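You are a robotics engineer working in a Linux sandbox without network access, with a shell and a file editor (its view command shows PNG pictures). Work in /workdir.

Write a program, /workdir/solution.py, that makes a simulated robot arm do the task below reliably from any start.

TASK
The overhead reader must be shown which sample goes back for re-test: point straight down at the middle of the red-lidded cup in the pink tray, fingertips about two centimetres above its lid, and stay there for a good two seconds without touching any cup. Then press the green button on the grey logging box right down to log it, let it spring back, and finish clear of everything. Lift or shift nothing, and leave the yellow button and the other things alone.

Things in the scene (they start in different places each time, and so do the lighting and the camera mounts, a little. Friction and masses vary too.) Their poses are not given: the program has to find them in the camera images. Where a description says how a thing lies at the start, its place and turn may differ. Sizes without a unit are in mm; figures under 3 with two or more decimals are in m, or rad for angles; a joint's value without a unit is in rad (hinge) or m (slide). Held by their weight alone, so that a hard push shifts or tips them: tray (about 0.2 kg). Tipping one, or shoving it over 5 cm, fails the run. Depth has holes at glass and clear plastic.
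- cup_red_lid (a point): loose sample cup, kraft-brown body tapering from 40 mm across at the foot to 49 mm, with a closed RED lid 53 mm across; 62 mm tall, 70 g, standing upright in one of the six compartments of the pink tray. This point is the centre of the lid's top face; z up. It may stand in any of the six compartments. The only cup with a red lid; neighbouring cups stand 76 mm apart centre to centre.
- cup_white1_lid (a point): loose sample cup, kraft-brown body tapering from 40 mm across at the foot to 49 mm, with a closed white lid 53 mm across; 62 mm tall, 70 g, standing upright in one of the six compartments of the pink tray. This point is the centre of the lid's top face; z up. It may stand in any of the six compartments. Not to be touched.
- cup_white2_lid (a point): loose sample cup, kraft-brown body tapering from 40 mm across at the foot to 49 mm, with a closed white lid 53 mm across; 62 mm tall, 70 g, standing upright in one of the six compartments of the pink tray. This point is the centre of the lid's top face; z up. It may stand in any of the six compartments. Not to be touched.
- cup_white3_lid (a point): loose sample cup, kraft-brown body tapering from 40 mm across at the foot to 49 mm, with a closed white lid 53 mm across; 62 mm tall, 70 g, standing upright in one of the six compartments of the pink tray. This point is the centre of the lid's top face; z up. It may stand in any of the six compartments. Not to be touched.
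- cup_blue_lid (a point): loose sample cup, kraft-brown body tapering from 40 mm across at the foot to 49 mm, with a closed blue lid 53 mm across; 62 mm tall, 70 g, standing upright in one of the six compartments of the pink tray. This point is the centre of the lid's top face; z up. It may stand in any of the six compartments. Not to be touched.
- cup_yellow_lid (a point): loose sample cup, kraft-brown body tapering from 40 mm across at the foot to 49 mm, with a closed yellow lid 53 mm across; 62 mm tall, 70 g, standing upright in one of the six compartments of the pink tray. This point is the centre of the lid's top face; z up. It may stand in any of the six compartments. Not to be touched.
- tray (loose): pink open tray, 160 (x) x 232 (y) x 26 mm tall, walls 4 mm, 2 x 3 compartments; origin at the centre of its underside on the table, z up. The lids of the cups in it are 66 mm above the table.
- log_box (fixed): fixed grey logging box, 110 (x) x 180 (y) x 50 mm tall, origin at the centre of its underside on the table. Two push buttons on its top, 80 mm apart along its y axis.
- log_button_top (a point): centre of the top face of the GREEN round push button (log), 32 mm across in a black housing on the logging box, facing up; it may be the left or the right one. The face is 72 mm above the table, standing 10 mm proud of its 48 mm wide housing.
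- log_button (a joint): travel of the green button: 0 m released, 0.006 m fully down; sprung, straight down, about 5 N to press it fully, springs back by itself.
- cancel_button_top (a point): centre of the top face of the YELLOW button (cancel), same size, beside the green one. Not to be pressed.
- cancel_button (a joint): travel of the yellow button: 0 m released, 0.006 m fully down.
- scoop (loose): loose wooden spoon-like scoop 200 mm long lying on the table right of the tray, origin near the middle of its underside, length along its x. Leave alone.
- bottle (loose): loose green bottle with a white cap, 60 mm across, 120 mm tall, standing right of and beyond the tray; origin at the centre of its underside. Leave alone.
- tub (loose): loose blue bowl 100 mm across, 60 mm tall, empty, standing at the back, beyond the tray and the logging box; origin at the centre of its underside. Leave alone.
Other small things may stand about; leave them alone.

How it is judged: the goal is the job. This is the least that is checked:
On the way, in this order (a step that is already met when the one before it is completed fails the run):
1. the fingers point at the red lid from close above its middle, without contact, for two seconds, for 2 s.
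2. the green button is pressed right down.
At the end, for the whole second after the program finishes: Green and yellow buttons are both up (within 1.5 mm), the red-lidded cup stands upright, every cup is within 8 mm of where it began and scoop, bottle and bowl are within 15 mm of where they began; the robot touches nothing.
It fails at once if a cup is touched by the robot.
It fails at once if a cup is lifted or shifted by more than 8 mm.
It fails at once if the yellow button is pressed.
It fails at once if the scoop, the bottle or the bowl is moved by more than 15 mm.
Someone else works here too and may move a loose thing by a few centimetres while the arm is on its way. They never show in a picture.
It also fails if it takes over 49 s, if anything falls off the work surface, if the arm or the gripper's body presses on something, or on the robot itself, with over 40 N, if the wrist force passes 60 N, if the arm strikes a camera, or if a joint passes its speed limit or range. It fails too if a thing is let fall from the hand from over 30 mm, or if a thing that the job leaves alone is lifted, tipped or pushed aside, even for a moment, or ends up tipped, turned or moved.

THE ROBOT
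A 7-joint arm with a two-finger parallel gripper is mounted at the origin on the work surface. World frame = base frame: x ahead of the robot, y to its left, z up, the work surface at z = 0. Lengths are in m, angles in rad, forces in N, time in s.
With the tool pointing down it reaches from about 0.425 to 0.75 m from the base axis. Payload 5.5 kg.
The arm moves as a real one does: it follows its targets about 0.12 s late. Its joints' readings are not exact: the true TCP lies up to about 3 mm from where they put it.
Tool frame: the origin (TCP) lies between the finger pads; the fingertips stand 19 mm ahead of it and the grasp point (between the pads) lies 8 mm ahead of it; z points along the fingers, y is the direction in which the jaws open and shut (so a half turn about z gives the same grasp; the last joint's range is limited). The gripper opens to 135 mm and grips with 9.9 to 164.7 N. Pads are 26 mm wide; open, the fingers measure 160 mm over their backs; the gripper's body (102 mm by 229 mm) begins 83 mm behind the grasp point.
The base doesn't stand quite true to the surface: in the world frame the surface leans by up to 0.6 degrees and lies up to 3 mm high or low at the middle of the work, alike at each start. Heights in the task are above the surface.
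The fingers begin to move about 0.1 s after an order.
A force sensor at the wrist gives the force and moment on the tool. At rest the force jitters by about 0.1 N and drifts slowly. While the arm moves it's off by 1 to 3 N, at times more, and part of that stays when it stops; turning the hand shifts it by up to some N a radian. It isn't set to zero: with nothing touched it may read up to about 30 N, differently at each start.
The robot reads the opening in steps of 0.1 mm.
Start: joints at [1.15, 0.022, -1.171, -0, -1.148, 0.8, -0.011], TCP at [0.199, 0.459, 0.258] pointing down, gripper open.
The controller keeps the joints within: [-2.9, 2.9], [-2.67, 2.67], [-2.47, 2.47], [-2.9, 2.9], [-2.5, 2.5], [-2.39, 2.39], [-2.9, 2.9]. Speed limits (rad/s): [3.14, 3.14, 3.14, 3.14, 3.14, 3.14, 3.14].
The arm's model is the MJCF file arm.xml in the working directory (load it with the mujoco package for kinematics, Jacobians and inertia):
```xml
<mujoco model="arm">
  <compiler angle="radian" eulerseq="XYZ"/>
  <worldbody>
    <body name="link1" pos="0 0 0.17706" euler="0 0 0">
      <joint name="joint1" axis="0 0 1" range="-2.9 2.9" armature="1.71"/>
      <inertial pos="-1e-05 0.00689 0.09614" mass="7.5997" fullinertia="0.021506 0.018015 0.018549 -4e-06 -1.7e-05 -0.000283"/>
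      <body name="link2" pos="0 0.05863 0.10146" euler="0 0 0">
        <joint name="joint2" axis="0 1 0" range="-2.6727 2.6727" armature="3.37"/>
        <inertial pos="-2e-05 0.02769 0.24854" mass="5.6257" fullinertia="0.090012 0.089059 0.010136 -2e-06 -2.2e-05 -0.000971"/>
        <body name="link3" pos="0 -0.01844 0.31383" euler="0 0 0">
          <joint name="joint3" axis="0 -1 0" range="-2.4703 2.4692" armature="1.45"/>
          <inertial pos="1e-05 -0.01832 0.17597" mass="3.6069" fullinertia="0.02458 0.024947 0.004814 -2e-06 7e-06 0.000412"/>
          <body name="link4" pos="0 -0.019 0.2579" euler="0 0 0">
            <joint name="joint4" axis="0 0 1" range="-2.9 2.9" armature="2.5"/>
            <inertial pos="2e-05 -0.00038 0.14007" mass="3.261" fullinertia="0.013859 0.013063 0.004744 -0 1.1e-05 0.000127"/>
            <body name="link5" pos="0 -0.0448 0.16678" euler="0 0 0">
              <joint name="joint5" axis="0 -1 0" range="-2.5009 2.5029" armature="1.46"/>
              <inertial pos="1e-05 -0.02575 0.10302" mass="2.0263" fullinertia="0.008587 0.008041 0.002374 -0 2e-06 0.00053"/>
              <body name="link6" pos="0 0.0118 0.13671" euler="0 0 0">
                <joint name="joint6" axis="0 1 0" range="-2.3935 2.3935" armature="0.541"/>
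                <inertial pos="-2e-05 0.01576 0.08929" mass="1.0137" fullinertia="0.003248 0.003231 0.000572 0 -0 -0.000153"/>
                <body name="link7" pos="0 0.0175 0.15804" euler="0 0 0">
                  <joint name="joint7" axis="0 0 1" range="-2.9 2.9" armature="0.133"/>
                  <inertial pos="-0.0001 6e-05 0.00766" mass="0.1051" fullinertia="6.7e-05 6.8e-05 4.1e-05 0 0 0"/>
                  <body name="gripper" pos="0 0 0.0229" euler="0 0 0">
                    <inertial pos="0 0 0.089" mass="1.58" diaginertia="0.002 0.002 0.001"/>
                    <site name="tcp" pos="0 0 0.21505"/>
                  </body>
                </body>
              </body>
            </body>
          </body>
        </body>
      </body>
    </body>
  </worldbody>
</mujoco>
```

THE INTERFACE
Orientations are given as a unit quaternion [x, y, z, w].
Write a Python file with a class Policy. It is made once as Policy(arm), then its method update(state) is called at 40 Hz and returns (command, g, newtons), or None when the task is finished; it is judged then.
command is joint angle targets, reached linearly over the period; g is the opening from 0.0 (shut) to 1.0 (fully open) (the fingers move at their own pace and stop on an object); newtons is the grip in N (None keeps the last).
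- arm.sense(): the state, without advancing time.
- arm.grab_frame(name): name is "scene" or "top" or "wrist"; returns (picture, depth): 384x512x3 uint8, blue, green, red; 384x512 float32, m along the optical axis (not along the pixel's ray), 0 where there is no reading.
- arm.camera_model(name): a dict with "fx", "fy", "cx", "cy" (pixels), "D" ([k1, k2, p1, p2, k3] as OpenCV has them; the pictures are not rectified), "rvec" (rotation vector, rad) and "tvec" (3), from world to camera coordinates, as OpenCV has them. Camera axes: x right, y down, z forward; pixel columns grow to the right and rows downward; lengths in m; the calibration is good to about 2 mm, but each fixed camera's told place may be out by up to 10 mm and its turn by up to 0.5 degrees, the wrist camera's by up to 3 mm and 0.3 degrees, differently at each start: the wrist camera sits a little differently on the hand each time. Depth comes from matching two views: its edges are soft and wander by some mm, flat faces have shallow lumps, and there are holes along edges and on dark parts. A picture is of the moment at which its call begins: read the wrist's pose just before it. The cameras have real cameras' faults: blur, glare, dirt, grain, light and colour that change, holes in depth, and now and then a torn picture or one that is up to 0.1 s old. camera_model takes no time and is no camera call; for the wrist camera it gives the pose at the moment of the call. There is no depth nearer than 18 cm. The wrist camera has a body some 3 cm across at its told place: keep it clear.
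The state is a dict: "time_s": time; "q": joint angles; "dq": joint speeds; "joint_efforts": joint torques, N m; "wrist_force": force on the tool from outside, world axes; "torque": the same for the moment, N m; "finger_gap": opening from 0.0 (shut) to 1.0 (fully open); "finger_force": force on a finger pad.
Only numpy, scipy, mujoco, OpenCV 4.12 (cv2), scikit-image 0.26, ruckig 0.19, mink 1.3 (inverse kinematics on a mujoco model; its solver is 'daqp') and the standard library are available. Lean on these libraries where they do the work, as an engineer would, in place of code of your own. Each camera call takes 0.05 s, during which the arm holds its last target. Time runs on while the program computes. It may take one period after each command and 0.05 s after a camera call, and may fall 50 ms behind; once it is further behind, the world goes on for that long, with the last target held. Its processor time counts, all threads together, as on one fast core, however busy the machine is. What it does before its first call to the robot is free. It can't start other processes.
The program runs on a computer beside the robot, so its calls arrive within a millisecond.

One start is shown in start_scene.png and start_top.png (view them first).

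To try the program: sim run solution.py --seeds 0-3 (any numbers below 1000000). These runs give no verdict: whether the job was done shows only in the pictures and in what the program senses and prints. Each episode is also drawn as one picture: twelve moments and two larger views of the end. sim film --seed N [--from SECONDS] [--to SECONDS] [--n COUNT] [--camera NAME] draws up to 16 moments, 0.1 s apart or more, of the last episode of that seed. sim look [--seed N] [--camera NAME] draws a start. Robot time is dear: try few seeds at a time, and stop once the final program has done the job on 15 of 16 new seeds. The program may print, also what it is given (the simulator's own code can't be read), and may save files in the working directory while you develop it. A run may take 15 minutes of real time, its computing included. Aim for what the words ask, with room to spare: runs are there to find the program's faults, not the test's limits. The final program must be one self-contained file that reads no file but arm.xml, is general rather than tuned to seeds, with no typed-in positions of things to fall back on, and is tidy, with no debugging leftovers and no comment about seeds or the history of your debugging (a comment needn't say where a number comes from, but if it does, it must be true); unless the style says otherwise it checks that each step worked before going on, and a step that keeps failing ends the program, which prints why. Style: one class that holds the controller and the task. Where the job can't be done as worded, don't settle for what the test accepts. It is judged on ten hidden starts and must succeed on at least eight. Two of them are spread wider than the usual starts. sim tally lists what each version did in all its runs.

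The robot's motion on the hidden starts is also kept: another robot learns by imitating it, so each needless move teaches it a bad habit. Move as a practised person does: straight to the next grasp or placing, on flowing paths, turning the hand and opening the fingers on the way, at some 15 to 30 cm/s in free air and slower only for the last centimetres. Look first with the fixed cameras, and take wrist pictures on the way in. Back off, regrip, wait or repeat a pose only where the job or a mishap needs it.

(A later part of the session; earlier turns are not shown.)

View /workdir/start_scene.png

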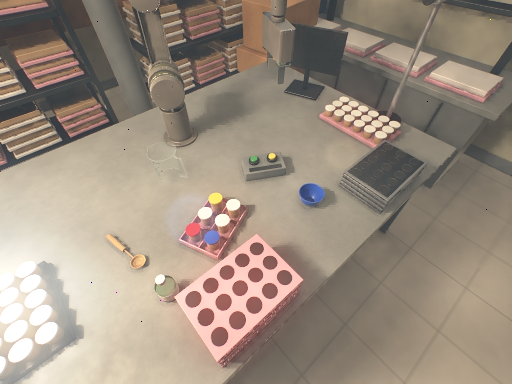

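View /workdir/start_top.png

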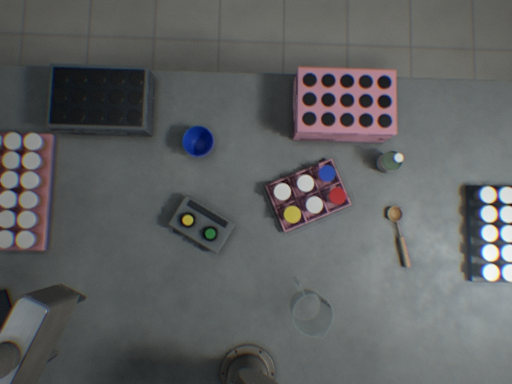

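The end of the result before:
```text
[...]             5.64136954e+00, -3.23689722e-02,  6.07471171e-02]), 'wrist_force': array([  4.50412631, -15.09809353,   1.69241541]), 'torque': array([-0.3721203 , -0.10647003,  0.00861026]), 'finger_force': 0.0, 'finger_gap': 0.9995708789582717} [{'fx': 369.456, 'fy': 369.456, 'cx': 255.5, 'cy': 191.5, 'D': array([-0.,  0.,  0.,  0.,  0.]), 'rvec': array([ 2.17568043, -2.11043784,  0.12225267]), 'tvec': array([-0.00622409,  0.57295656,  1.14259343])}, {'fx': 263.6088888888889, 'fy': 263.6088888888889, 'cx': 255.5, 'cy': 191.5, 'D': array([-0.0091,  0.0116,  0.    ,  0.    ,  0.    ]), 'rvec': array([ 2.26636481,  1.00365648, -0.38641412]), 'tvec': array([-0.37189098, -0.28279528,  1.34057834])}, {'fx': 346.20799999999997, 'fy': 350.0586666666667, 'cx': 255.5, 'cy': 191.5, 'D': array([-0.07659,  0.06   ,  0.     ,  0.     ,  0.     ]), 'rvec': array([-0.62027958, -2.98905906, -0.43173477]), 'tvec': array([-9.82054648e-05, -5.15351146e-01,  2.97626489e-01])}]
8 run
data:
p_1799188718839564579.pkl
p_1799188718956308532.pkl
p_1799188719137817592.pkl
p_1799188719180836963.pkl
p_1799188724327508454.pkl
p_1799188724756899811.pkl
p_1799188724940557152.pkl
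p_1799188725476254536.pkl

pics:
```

```bash
cd /workdir; cat > v.py <<'E'
import pickle,glob,cv2,numpy as np,mujoco
fs=sorted(glob.glob('data/p_*'))
D=[pickle.load(open(f,'rb')) for f in fs]
ims=[d['top'][1][0][0] for d in D]+[D[0]['wrist'][1][0][0]]
cv2.imwrite('a.png',np.vstack([np.hstack(ims[i:i+3]) for i in (0,3,6)]))
m=mujoco.MjModel.from_xml_path('arm.xml');dd=mujoco.MjData(m);dd.qpos[:]=D[0]['st']['q'];mujoco.mj_forward(m,dd)
R=dd.site_xmat[0].reshape(3,3);p=dd.site_xpos[0];print(p,R)
np.set_printoptions(precision=4,suppress=True)
for n in('top','scene','wrist'):
    c=D[0][n][0];Rc=cv2.Rodrigues(c['rvec'])[0];pc=-Rc.T@c['tvec'];print(n,pc,Rc.T)
print(R.T@(pc-p),R.T@Rc.T)
out=[]
for d in D[:2]:
  row=[]
  for n in('top','scene','wrist'):
    c=d[n][0];z=d[n][1][0][1];Rc=cv2.Rodrigues(c['rvec'])[0];pc=-Rc.T@c['tvec']
    v,u=np.mgrid[:384,:512];P=np.dstack([(u-c['cx'])/c['fx']*z,(v-c['cy'])/c['fy']*z,z])@Rc+pc
    im=cv2.applyColorMap(np.clip((P[...,2]+.02)/.2*255,0,255).astype('u1'),cv2.COLORMAP_TURBO);im[z==0]=0;row.append(im)
  out.append(np.hstack(row))
cv2.imwrite('b.png',np.vstack(out))
E
python3 v.py
```

View /workdir/a.png

View /workdir/b.png

```text
[0.19905036 0.45833267 0.25695814] [[-3.98396491e-01 -9.17213113e-01 -5.84825784e-04]
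 [-9.17212424e-01  3.98396911e-01 -1.12715363e-03]
 [ 1.26683288e-03  8.73554224e-05 -9.99999194e-01]]
top [ 0.4479 -0.0042  1.2334] [[ 0.0235 -0.9955  0.0913]
 [-0.9997 -0.0225  0.0123]
 [-0.0102 -0.0915 -0.9958]]
scene [ 1.0869 -0.4282  0.8603] [[ 0.6297  0.6007 -0.4925]
 [ 0.7768 -0.4867  0.3996]
 [ 0.0003 -0.6343 -0.7731]]
wrist [0.1629 0.3763 0.4313] [[-0.9174  0.3816  0.113 ]
 [ 0.3979  0.8799  0.2595]
 [-0.0004  0.283  -0.9591]]
[ 0.0899  0.0004 -0.1743] [[ 0.0005 -0.9587 -0.2843]
 [ 1.      0.0006 -0.0003]
 [ 0.0004 -0.2843  0.9587]]
```

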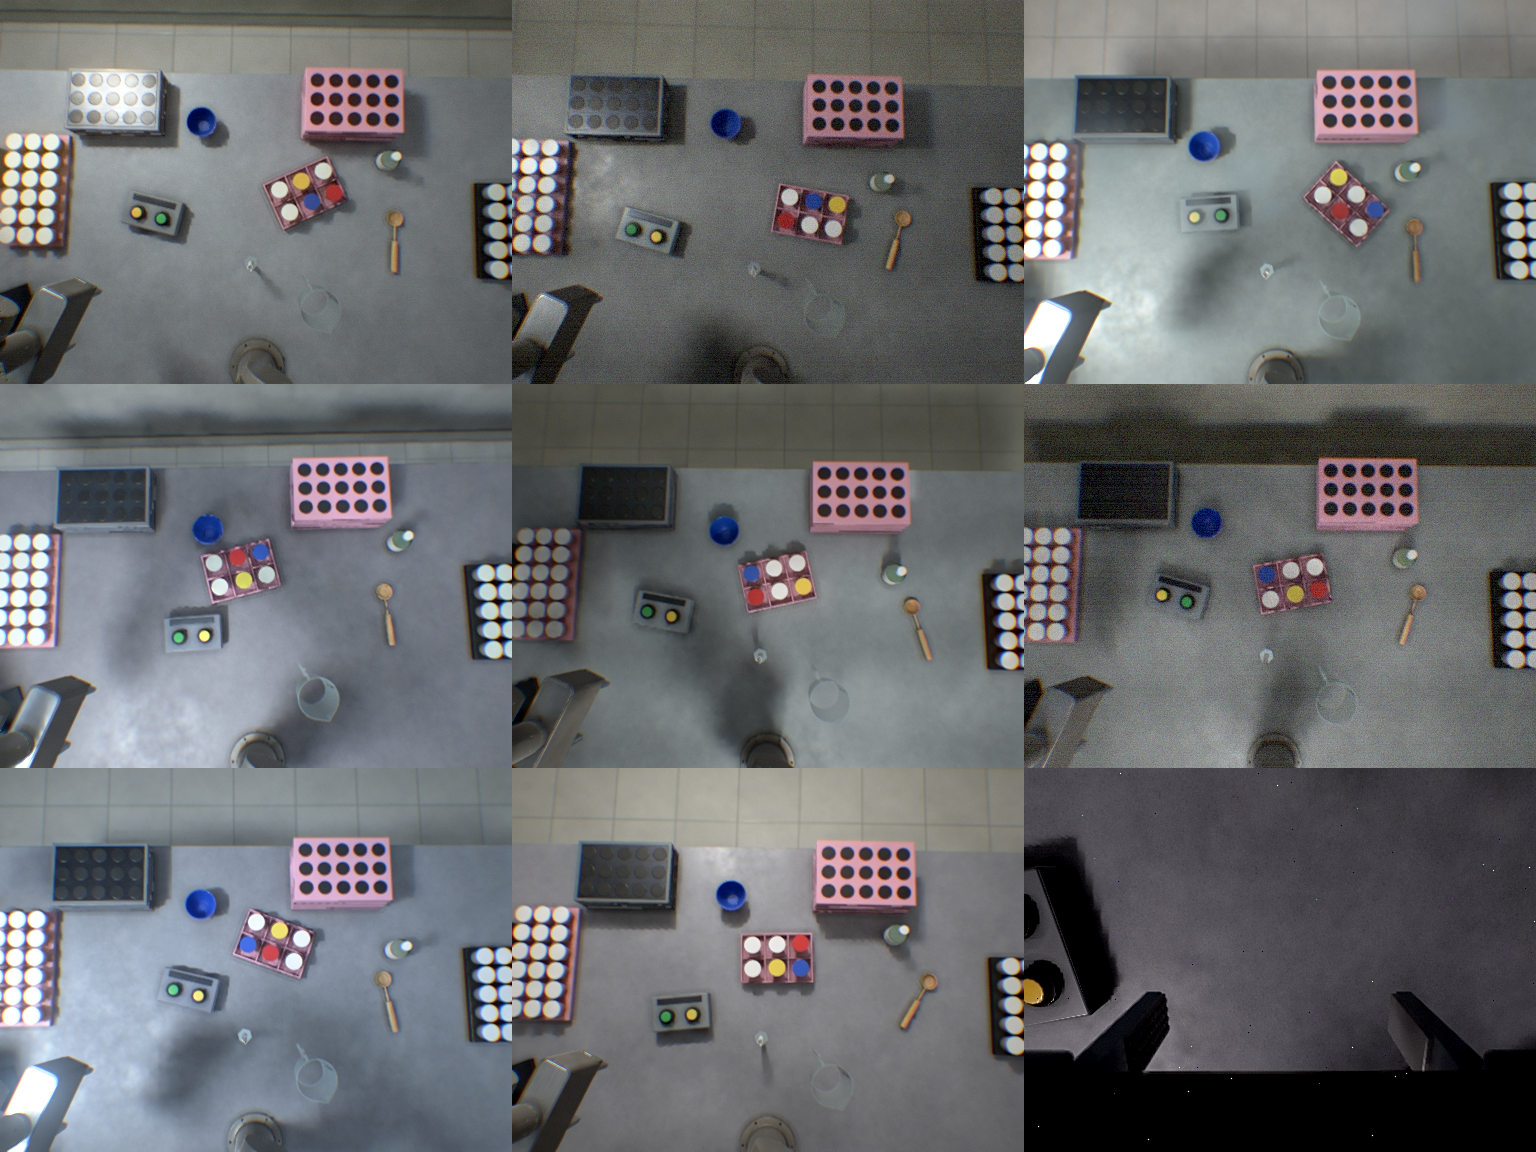

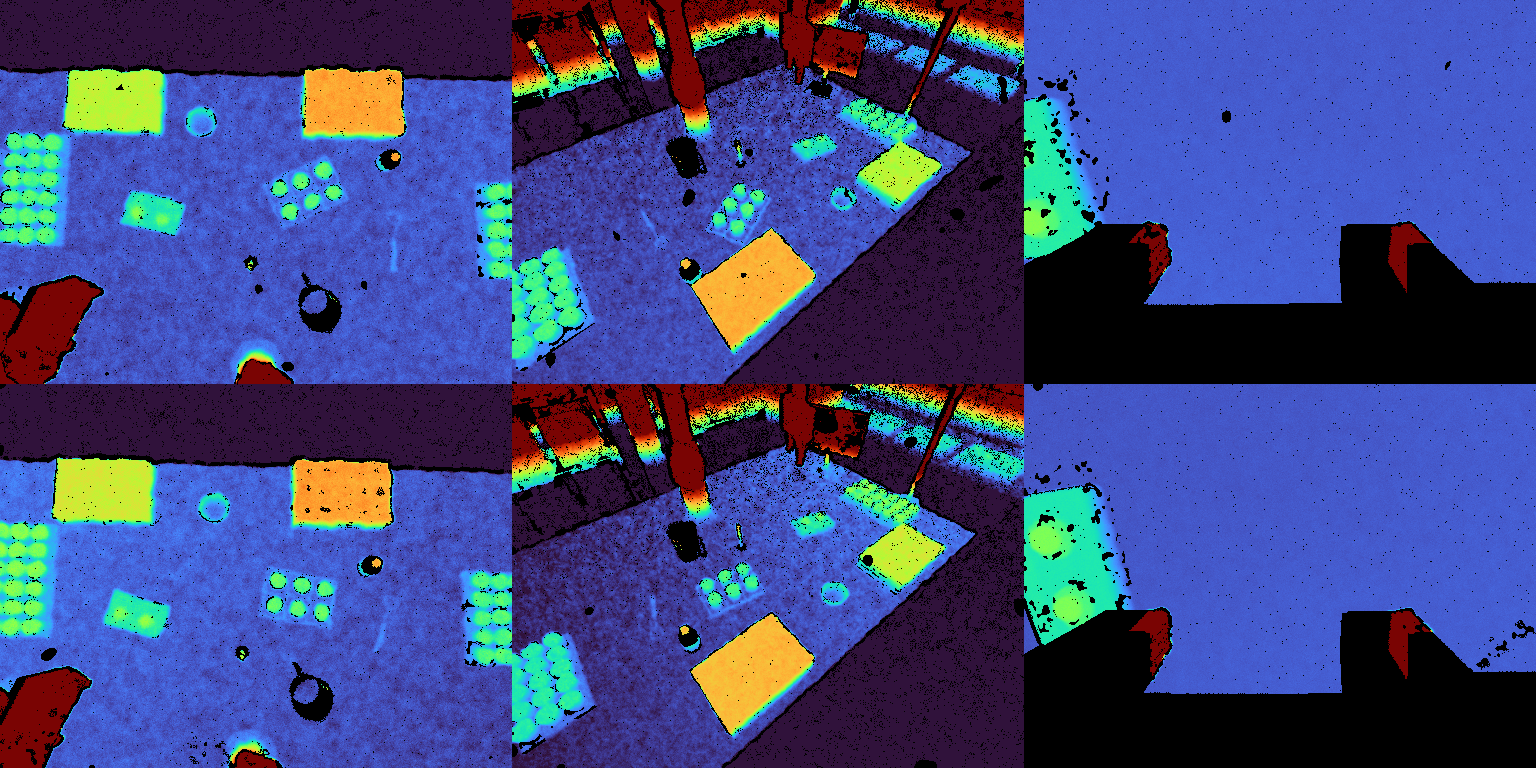

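```bash
cd /workdir; cat > v2.py <<'E'
import pickle,glob,cv2,numpy as np,mujoco,mink,time
D=[pickle.load(open(f,'rb')) for f in sorted(glob.glob('data/p_*'))]
rows=[]
for d in D:
    row=[]
    for n,sl in(('top',np.s_[140:280,100:420]),('scene',np.s_[130:270,140:330])):
        im=d[n][1][0][0][sl]; f=cv2.GaussianBlur(im.astype('f4'),(0,0),1);b,g,r=cv2.split(f)
        red=(r-np.maximum(g,b))/(r+15);gr=(g-np.maximum(r,b))/(g+15)
        print(n,red.max(),gr.max(),end=' | ')
        row+=[im]+[cv2.applyColorMap(np.clip(x*300,0,255).astype('u1'),cv2.COLORMAP_TURBO) for x in(red,gr)]
    print();rows.append(np.hstack(row))
cv2.imwrite('a.png',np.vstack(rows))
np.set_printoptions(precision=2,suppress=True)
m=mujoco.MjModel.from_xml_path('arm.xml');c=mink.Configuration(m);q0=D[0]['st']['q']
ft=mink.FrameTask('tcp','site',1.,.5);pt=mink.PostureTask(m,3e-3);pt.set_target(q0)
for r in(.33,.38,.42,.5,.6,.7,.75,.8,.85):
    c.update(q0);t=time.time()
    for s in np.r_[np.linspace(0,1,100),1,1]:
        p=np.array([.199,.458,.257])*(1-s)+s*np.array([r,0,.1]);a=np.arctan2(p[1],p[0])
        R=np.array([[-np.cos(a),-np.sin(a),0],[-np.sin(a),np.cos(a),0],[0,0,-1]])
        ft.set_target(mink.SE3.from_rotation_and_translation(mink.SO3.from_matrix(R),p))
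        c.integrate_inplace(mink.solve_ik(c,[ft,pt],.025,'daqp',damping=1e-6),.025)
    print(r,c.q,ft.compute_error(c)*1000,(time.time()-t)*10)
E
python3 v2.py
```

View /workdir/a.png

```text
top 0.6505584 0.42580196 | scene 0.62996566 0.42400092 | 
top 0.67823553 0.3774154 | scene 0.6494713 0.41993874 | 
top 0.5893484 0.3212106 | scene 0.5923914 0.22509864 | 
top 0.5942675 0.34182954 | scene 0.46067718 0.24724689 | 
top 0.64064497 0.448157 | scene 0.61636126 0.37223798 | 
top 0.6495844 0.4375568 | scene 0.54162985 0.33992875 | 
top 0.56033844 0.27244434 | scene 0.6191459 0.29956582 | 
top 0.63596517 0.4543583 | scene 0.6439144 0.415342 | 
0.33 [-0.02 -0.48 -1.9  -0.   -1.3   0.42 -0.02] [ 0.03 -0.03  0.02 -0.07 -0.06 -0.  ] 0.1752781867980957
0.38 [-0.01 -0.33 -1.8  -0.   -1.23  0.45 -0.01] [ 0.03 -0.03  0.01 -0.06 -0.05 -0.  ] 0.1608729362487793
0.42 [-0.01 -0.21 -1.71 -0.   -1.17  0.47 -0.01] [ 0.02 -0.02  0.01 -0.05 -0.04 -0.  ] 0.16258716583251953
0.5 [-0.01  0.02 -1.5  -0.   -1.08  0.54 -0.01] [ 0.01 -0.02  0.01 -0.04 -0.03  0.  ] 0.15921354293823242
0.6 [-0.01  0.3  -1.21 -0.   -0.97  0.66 -0.01] [-0.01 -0.02  0.   -0.04  0.    0.  ] 0.1628875732421875
0.7 [-0.01  0.59 -0.87 -0.   -0.83  0.85 -0.01] [-0.03 -0.01 -0.   -0.03  0.05  0.  ] 0.15848398208618164
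0.75 [-0.01  0.76 -0.67 -0.   -0.72  1.   -0.01] [-0.06 -0.01 -0.01 -0.03  0.1   0.  ] 0.1654815673828125
0.8 [-0.01  0.95 -0.43 -0.   -0.55  1.21 -0.01] [-0.12 -0.01 -0.03 -0.02  0.2   0.  ] 0.17124652862548828
0.85 [-0.01  1.2   0.07 -0.   -1.06  0.95 -0.01] [-61.67  -0.42  -1.34  -0.02   1.09  -0.  ] 0.17096519470214844
```

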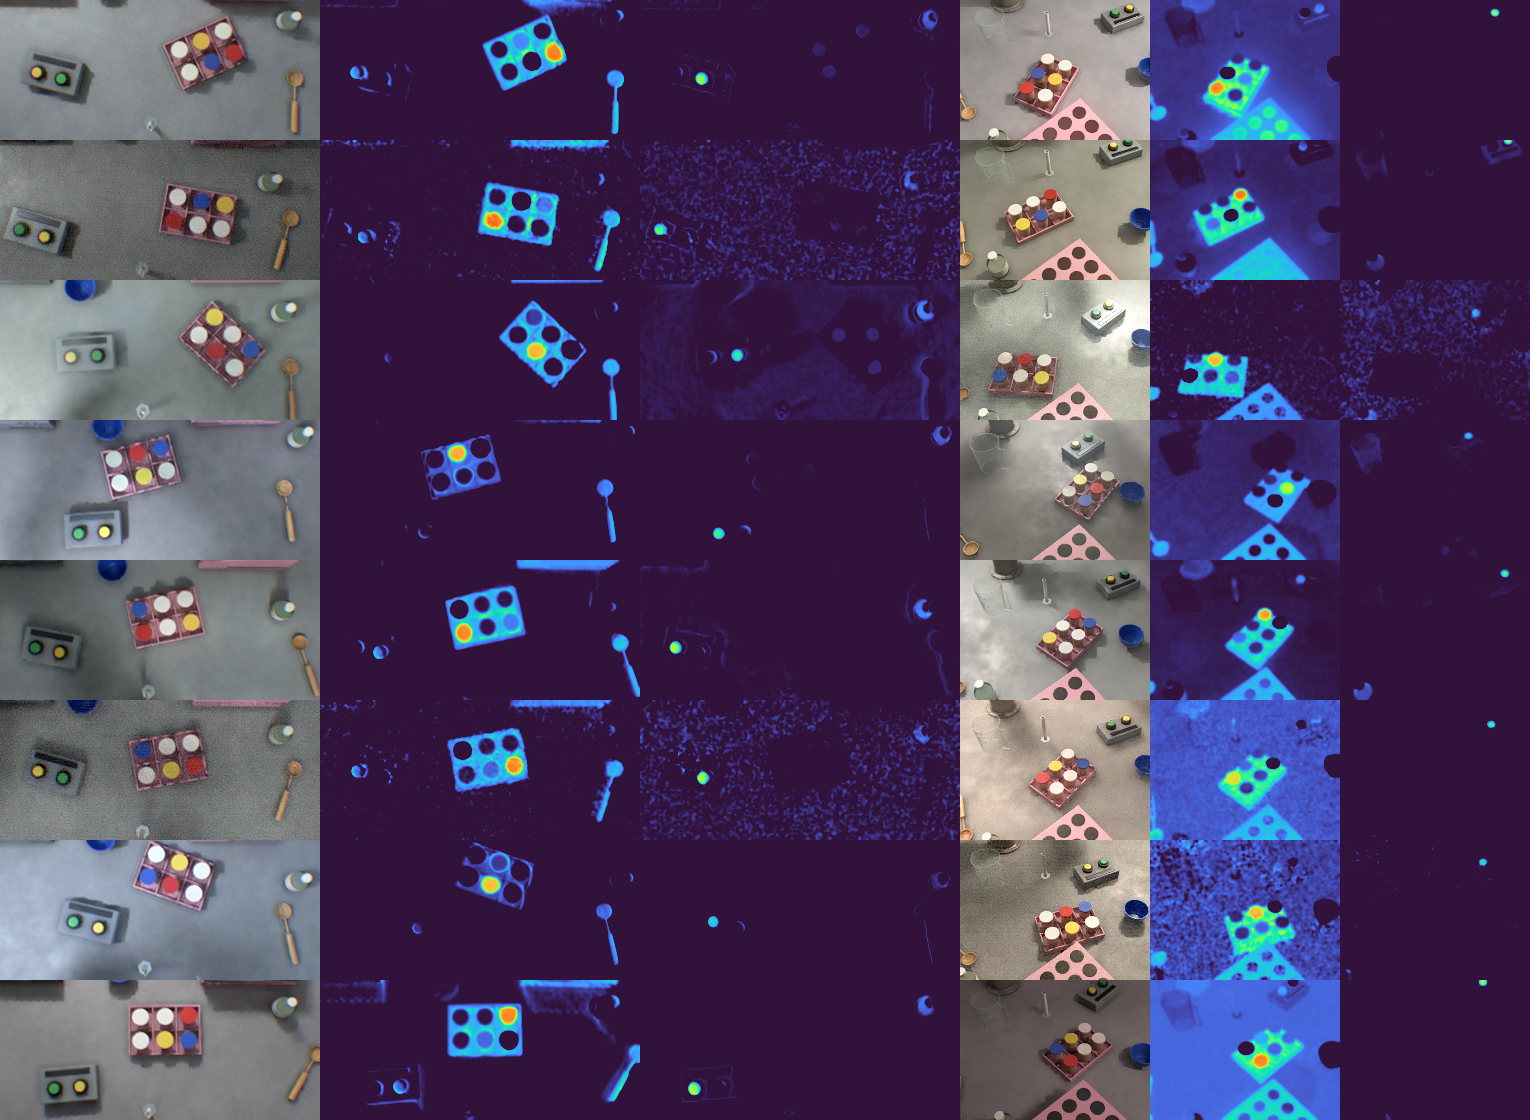

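```bash
cd /workdir; cat > solution.py <<'E'
import cv2
import mink
import mujoco
import numpy as np
import ruckig
from scipy.interpolate import BPoly

DT = 0.025
UP = np.array([0.0, 0.0, 1.0])
TIP = 0.019
RADIUS = {"lid": 0.0265, "button": 0.016}
HEIGHT = {"lid": 0.066, "button": 0.072}

class Policy:
    def __init__(self, arm):
        self.arm = arm
        model = mujoco.MjModel.from_xml_path("arm.xml")
        self.ordered = mink.Configuration(model)
        self.measured = mink.Configuration(model)
        self.tool_task = mink.FrameTask("tcp", "site", 1.0, 0.5)
        self.posture_task = mink.PostureTask(model, 3e-3)
        self.state = arm.sense()
        self.ordered.update(self.state["q"])
        self.posture_task.set_target(self.state["q"])
        self.aim = self.fingertips()
        self.place = {}
        self.steps = self.task()

    def update(self, state):
        self.state = state
        aim = next(self.steps, None)
        if aim is None: return None
        self.aim = aim
        return self.joints_for(aim), 0.0, 20.0

    def fingertips(self):
        self.measured.update(self.state["q"])
        return self.measured.get_transform_frame_to_world("tcp", "site").apply(TIP * UP)

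    def joints_for(self, tips):
        c, s = tips[:2] / np.hypot(*tips[:2])
        turn = mink.SO3.from_matrix(np.array([[-c, -s, 0], [-s, c, 0], [0, 0, -1.0]]))
        self.tool_task.set_target(mink.SE3.from_rotation_and_translation(turn, tips + TIP * UP))
        for _ in range(2):
            v = mink.solve_ik(self.ordered, [self.tool_task, self.posture_task], DT, "daqp", damping=1e-6)
            self.ordered.integrate_inplace(v, DT)
        return self.ordered.q

    def plan_view(self, shot, centre, half, step):
        cam, picture, depth = shot
        rot = cv2.Rodrigues(cam["rvec"])[0]
        n = int(2 * half / step) + 1
        corner = centre - [half, half, 0]
        H = np.column_stack([rot[:, 0] * step, rot[:, 1] * step, rot @ corner + cam["tvec"]])
        K = np.array([[cam["fx"], 0, cam["cx"]], [0, cam["fy"], cam["cy"]], [0, 0, 1]])
        u, v = cv2.initUndistortRectifyMap(K, cam["D"], np.linalg.inv(H), np.eye(3), (n, n), cv2.CV_32FC1)
        return cv2.remap(picture, u, v, cv2.INTER_LINEAR).astype('f4'), corner

    def glide(self, pts, speed, every=0):
        curve = BPoly(np.array(pts)[:, None], [0, 1])(np.linspace(0, 1, 200))
        arc = np.r_[0, np.cumsum(np.linalg.norm(np.diff(curve, axis=0), axis=1))]
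        i = ruckig.InputParameter(1); i.current_position=[0]; i.target_position=[arc[-1]]
        i.max_velocity=[speed]; i.max_acceleration=[.6]; i.min_acceleration=[-.3]; i.max_jerk=[3]
        tr = ruckig.Trajectory(1); ruckig.Ruckig(1).calculate(i, tr)
        t0 = self.state["time_s"]; t=0; k=0
        while t < tr.duration:
            k+=1
            if every and k%every==0: self.shoot("wrist")
            t = self.arm.sense()["time_s"] + DT - t0
            s = tr.at_time(min(t,tr.duration))[0][0]
            yield np.array([np.interp(s, arc, c) for c in curve.T])

    def shoot(self, name):
        return (self.arm.camera_model(name), *self.arm.grab_frame(name))

    def task(self):
        shot = self.shoot("top")
        for k in RADIUS:
            im, corner = self.plan_view(shot, np.array([.55, 0, HEIGHT[k]]), .5, .003)
            b, g, r = cv2.split(cv2.GaussianBlur(im, (0, 0), 1))
            x = (r-np.maximum(g,b))/(r+15) if k=="lid" else (g-np.maximum(r,b))/(g+15)
            self.place[k] = corner + np.r_[cv2.minMaxLoc(cv2.GaussianBlur(x,(0,0),RADIUS[k]/.006))[3],0]*.003
        print(self.place)
        goal = self.place["lid"] + .025*UP
        yield from self.glide([self.aim, np.r_[goal[:2],self.aim[2]], np.r_[goal[:2],self.aim[2]], goal], .27, 10)
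        for i in range(90):
            if i%30==15: self.shoot("wrist")
            if i==50: self.shoot("scene"); self.shoot("top")
            yield goal
        goal = self.place["button"] + .012*UP
        yield from self.glide([self.aim, self.aim+.12*UP, goal+.12*UP, goal], .27, 10)
        for i in range(10): yield goal
        f0 = self.state["wrist_force"][2]
        while self.state["wrist_force"][2]-f0 < 9 and self.aim[2]>.055:
            yield self.aim - UP*.006*DT
        for i in range(12): yield self.aim
        yield from self.glide([self.aim, self.aim+.06*UP], .2)
E
cat > logtail.py <<'E'

import pickle as _p, time as _t
_Base = Policy
class Policy(_Base):
    def __init__(s, arm):
        s._log=[]; s._shots=[]
        super().__init__(arm)
    def shoot(s, name):
        st=s.arm.sense(); r=super().shoot(name); s._shots.append((name,st,r,{k:v.copy() for k,v in s.place.items()})); return r
    def update(s, st):
        r=super().update(st)
        keep=s.state; s.state=st
        s._log.append((st, s.fingertips(), s.aim.copy())); s.state=keep
        if r is None:
            f='data/r_%d.pkl'%_t.time_ns(); _p.dump((s._log,s._shots,s.place),open(f,'wb')); print(f)
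        return r
E
cat solution.py logtail.py > dev.py; sim run dev.py --seeds 0-3; ls pics
```

```text
seed 0: ran (14.77 s)
  peaks (forces smoothed over 0.04 s; joint_speed as a share of its limit): {'wrist_N': 13.69, 'joint_speed': 0.26}
  printed:
    {'lid': array([ 0.515, -0.197,  0.066]), 'button': array([0.506, 0.169, 0.072])}
    data/r_1799214260250343946.pkl
seed 1: ran (14.07 s)
  peaks (forces smoothed over 0.04 s; joint_speed as a share of its limit): {'wrist_N': 14.63, 'joint_speed': 0.21}
  printed:
    {'lid': array([0.629, 0.064, 0.066]), 'button': array([0.38 , 0.25 , 0.072])}
    data/r_1799214258895662877.pkl
seed 2: ran (14.57 s)
  peaks (forces smoothed over 0.04 s; joint_speed as a share of its limit): {'wrist_N': 13.55, 'joint_speed': 0.24}
  printed:
    {'lid': array([ 0.491, -0.068,  0.066]), 'button': array([0.455, 0.412, 0.072])}
    data/r_1799214259784386873.pkl
seed 3: ran (15.5 s)
  peaks (forces smoothed over 0.04 s; joint_speed as a share of its limit): {'wrist_N': 13.46, 'joint_speed': 0.25}
  printed:
    {'lid': array([ 0.557, -0.236,  0.066]), 'button': array([0.461, 0.307, 0.072])}
    data/r_1799214260887661752.pkl
seed 0 drawn, picture: /workdir/pics/film_12_0.png
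seed 1 drawn, picture: /workdir/pics/film_12_1.png
seed 2 drawn, picture: /workdir/pics/film_12_2.png
seed 3 drawn, picture: /workdir/pics/film_12_3.png
4 run
film_12_0.png
film_12_1.png
film_12_2.png
film_12_3.png
```

```bash
cd /workdir; cat > v3.py <<'E'
import pickle,glob,cv2,numpy as np,sys
fs=sorted(glob.glob('data/r_*'))
rows=[]
for f in fs:
    log,shots,pl=pickle.load(open(f,'rb'))
    w=[s for s in shots if s[0]=='wrist'][3:][:21]
    ims=[]
    for s in w:
        im=cv2.resize(s[2][1],(224,168),interpolation=cv2.INTER_AREA);cv2.putText(im,'%.2f'%s[1]['time_s'],(2,160),0,.5,(0,255,255));ims.append(im)
    ims+=[ims[0]*0]*(21-len(ims))
    rows+=[np.hstack(ims[i:i+7]) for i in(0,7,14)]
cv2.imwrite('a.png',np.vstack(rows[:6]));cv2.imwrite('b.png',np.vstack(rows[6:]))
np.set_printoptions(precision=1,suppress=True)
for a,b in zip(log[40:75],log[41:]): print('%.3f'%b[0]['time_s'],'%.0f'%(np.linalg.norm(b[1]-a[1])/(b[0]['time_s']-a[0]['time_s'])*1000),'%.3f'%b[0]['dq'][0])
for b in log[-175::3]: print('%.3f'%b[0]['time_s'],b[1]*1000,b[2]*1000,b[0]['wrist_force'],b[0]['finger_gap'])
E
python3 v3.py; python3 -c "import matplotlib"
```

View /workdir/a.png

View /workdir/b.png

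View /workdir/pics/film_12_3.png

```text
1.275 184 -0.540
1.300 262 -0.711
1.325 298 -0.757
1.350 305 -0.758
1.375 299 -0.745
1.400 293 -0.730
1.425 286 -0.718
1.450 280 -0.711
1.475 277 -0.707
1.550 250 -0.475
1.575 185 -0.570
1.600 260 -0.742
1.625 300 -0.785
1.650 305 -0.779
1.675 297 -0.761
1.700 290 -0.741
1.725 285 -0.725
1.750 278 -0.712
1.775 275 -0.701
1.850 246 -0.466
1.875 181 -0.551
1.900 258 -0.710
1.925 297 -0.746
1.950 304 -0.737
1.975 303 -0.716
2.000 295 -0.692
2.025 289 -0.673
2.050 285 -0.654
2.075 283 -0.641
2.150 254 -0.424
2.175 184 -0.487
2.200 253 -0.628
2.225 292 -0.660
2.250 305 -0.648
2.275 301 -0.627
9.850 [460.9 307.   84.2] [461. 307.  84.] [ 7.8 -0.5  0.5] 0.0030630364013021602
9.925 [461.  307.   84.2] [461.  307.   83.8] [ 7.8 -0.6  0.4] 0.0030630364013021602
10.000 [461.  307.   84.1] [461.  307.   83.4] [ 7.6 -0.6  0.4] 0.0030630364013021602
10.075 [461.  307.   83.8] [461. 307.  83.] [ 7.9 -0.2  0.4] 0.0030630364013021602
10.150 [460.9 307.1  83.3] [461.  307.   82.5] [ 7.8 -0.6  0.3] 0.0030630364013021602
10.225 [461.  307.1  82.9] [461.  307.   82.1] [ 7.9 -0.5  0.6] 0.0030630364013021602
10.300 [461.  307.   82.4] [461.  307.   81.6] [ 7.6 -0.9  0.5] 0.0030630364013021602
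10.375 [460.9 307.   81.9] [461.  307.   81.2] [ 7.6 -0.6  0.3] 0.0030630364013021602
10.450 [461.  307.   81.5] [461.  307.   80.7] [ 7.5 -0.6  0.2] 0.0030630364013021602
10.525 [460.9 307.1  81.1] [461.  307.   80.3] [ 7.4 -0.4  0.3] 0.0030630364013021602
10.600 [461.  307.1  80.6] [461.  307.   79.8] [ 7.6 -0.4  0.4] 0.0030630364013021602
10.675 [461.  307.   80.1] [461.  307.   79.4] [ 7.5 -0.5  0.2] 0.0030630364013021602
10.750 [461.  307.1  79.7] [461.  307.   78.9] [ 7.8 -0.5  0. ] 0.0030630364013021602
10.825 [461.  307.   79.3] [461.  307.   78.5] [ 7.5 -0.5  0.4] 0.0030630364013021602
10.900 [460.9 307.1  78.7] [461. 307.  78.] [ 7.6 -0.8  0.2] 0.0030630364013021602
10.975 [460.9 307.1  78.3] [461.  307.   77.6] [ 7.8 -0.6  0.3] 0.0030630364013021602
11.050 [461.  307.   77.9] [461.  307.   77.1] [ 7.7 -0.5  0.5] 0.0030630364013021602
11.125 [461.  307.   77.5] [461.  307.   76.7] [ 7.8 -0.3  0.3] 0.0030630364013021602
11.200 [461. 307.  77.] [461.  307.   76.2] [ 7.8 -0.3  0.5] 0.0030630364013021602
11.275 [461.  307.1  76.5] [461.  307.   75.8] [ 7.6 -0.5  0.2] 0.0030630364013021602
11.350 [461.  307.   76.1] [461.  307.   75.3] [ 7.7 -0.4  0.2] 0.0030630364013021602
11.425 [461.  307.1  75.7] [461.  307.   74.9] [ 7.6 -0.5  0.1] 0.0030630364013021602
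11.500 [461.  307.1  75.2] [461.  307.   74.4] [ 7.5 -0.4  0.1] 0.0030630364013021602
11.575 [460.9 307.1  74.7] [461. 307.  74.] [ 7.4 -0.4  0.2] 0.0030630364013021602
11.650 [461.  307.   74.3] [461.  307.   73.5] [ 7.6 -0.5  0.2] 0.0030630364013021602
11.725 [461.  307.1  73.9] [461.  307.   73.1] [ 7.6 -0.5  0.4] 0.0030630364013021602
11.800 [461.  307.1  73.4] [461.  307.   72.6] [ 7.4 -0.4  0.1] 0.0030630364013021602
11.875 [461.  307.1  72.9] [461.  307.   72.2] [ 7.7 -0.5  0.2] 0.0030630364013021602
11.950 [461.  307.1  72.6] [461.  307.   71.7] [ 7.6 -0.5  1.4] 0.0030630364013021602
12.025 [461.  307.   72.2] [461.  307.   71.3] [ 7.2 -0.7  1.8] 0.0030630364013021602
12.100 [461.  307.1  71.7] [461.  307.   70.8] [ 7.1 -0.8  2.4] 0.0030630364013021602
12.175 [461.  307.   71.3] [461.  307.   70.4] [ 7.4 -0.5  2.7] 0.0030630364013021602
12.250 [461.  307.1  70.8] [461.  307.   69.9] [ 7.3 -0.7  2.8] 0.0030630364013021602
12.325 [461.  307.1  70.4] [461.  307.   69.5] [ 7.3 -0.7  2.9] 0.0030630364013021602
12.400 [461.  307.1  69.9] [461. 307.  69.] [ 7.1 -0.7  3.5] 0.0030630364013021602
12.475 [461.  307.1  69.4] [461.  307.   68.6] [ 6.8 -0.8  3.5] 0.0030630364013021602
12.550 [461.  307.1  69. ] [461.  307.   68.1] [ 6.8 -0.7  3.8] 0.0030630364013021602
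12.625 [461.  307.1  68.5] [461.  307.   67.7] [ 6.8 -0.9  3.9] 0.0030630364013021602
12.700 [461.  307.1  68.1] [461.  307.   67.2] [ 6.7 -0.5  4.2] 0.0030630364013021602
12.775 [461.  307.1  67.6] [461.  307.   66.8] [ 6.9 -0.6  4.5] 0.0030630364013021602
12.850 [461.  307.1  67.2] [461.  307.   66.3] [ 6.7 -0.7  4.7] 0.0030630364013021602
12.925 [461.  307.1  66.8] [461.  307.   65.9] [ 6.7 -0.5  4.9] 0.0030630364013021602
13.000 [461.  307.1  66.6] [461.  307.   65.9] [ 5.6 -1.1 11.9] 0.0030630364013021602
13.075 [461.  307.1  66.6] [461.  307.   65.9] [ 4.9 -1.4 13.1] 0.0030630364013021602
13.150 [461.  307.1  66.6] [461.  307.   65.9] [ 5.1 -1.4 13.3] 0.0030630364013021602
13.225 [461.  307.1  66.6] [461.  307.   65.9] [ 5.  -1.3 13.5] 0.0030630364013021602
13.300 [461.1 307.1  66.6] [461.  307.   66.1] [ 5.1 -1.3 13.5] 0.0030630364013021602
13.375 [461.  307.1  66.6] [461.  307.   67.5] [ 5.  -1.3 13.5] 0.0030630364013021602
13.450 [461.  307.1  66.6] [461.  307.   71.5] [ 4.9 -1.3 13.3] 0.0030630364013021602
13.525 [461.1 307.1  66.6] [461.  307.   78.5] [ 5.1 -1.4 13.4] 0.0030630364013021602
13.600 [461.9 307.6  67.9] [461.  307.   87.4] [ 4.5 -2.9  1.8] 0.0030630364013021602
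13.675 [462.  307.7  73.3] [461.  307.   96.9] [ 8.2 -0.5 -0.5] 0.0030630364013021602
13.750 [461.2 307.2  81.9] [461.  307.  105.9] [ 6.9 -1.5  0.3] 0.0030630364013021602
13.825 [461.  307.1  92.9] [461.  307.  113.2] [ 8.1 -1.6  0.5] 0.0030630364013021602
13.900 [461.3 307.3 103.3] [461.  307.  118.9] [ 7.6 -0.7  0.3] 0.0030630364013021602
13.975 [461.5 307.4 111.8] [461.  307.  122.8] [ 7.2 -0.   0.5] 0.0030630364013021602
14.050 [461.4 307.4 118.1] [461.  307.  125.1] [ 6.7 -0.   1.2] 0.0030630364013021602
14.125 [461.4 307.3 122.2] [461.  307.  125.8] [ 7.1 -0.2  0.7] 0.0030630364013021602
14.200 [461.3 307.3 124.5] [461.  307.  125.9] [ 7.6 -0.3  0.2] 0.0030630364013021602
Traceback (most recent call last):
  File "<string>", line 1, in <module>
    import matplotlib
ModuleNotFoundError: No module named 'matplotlib'
```

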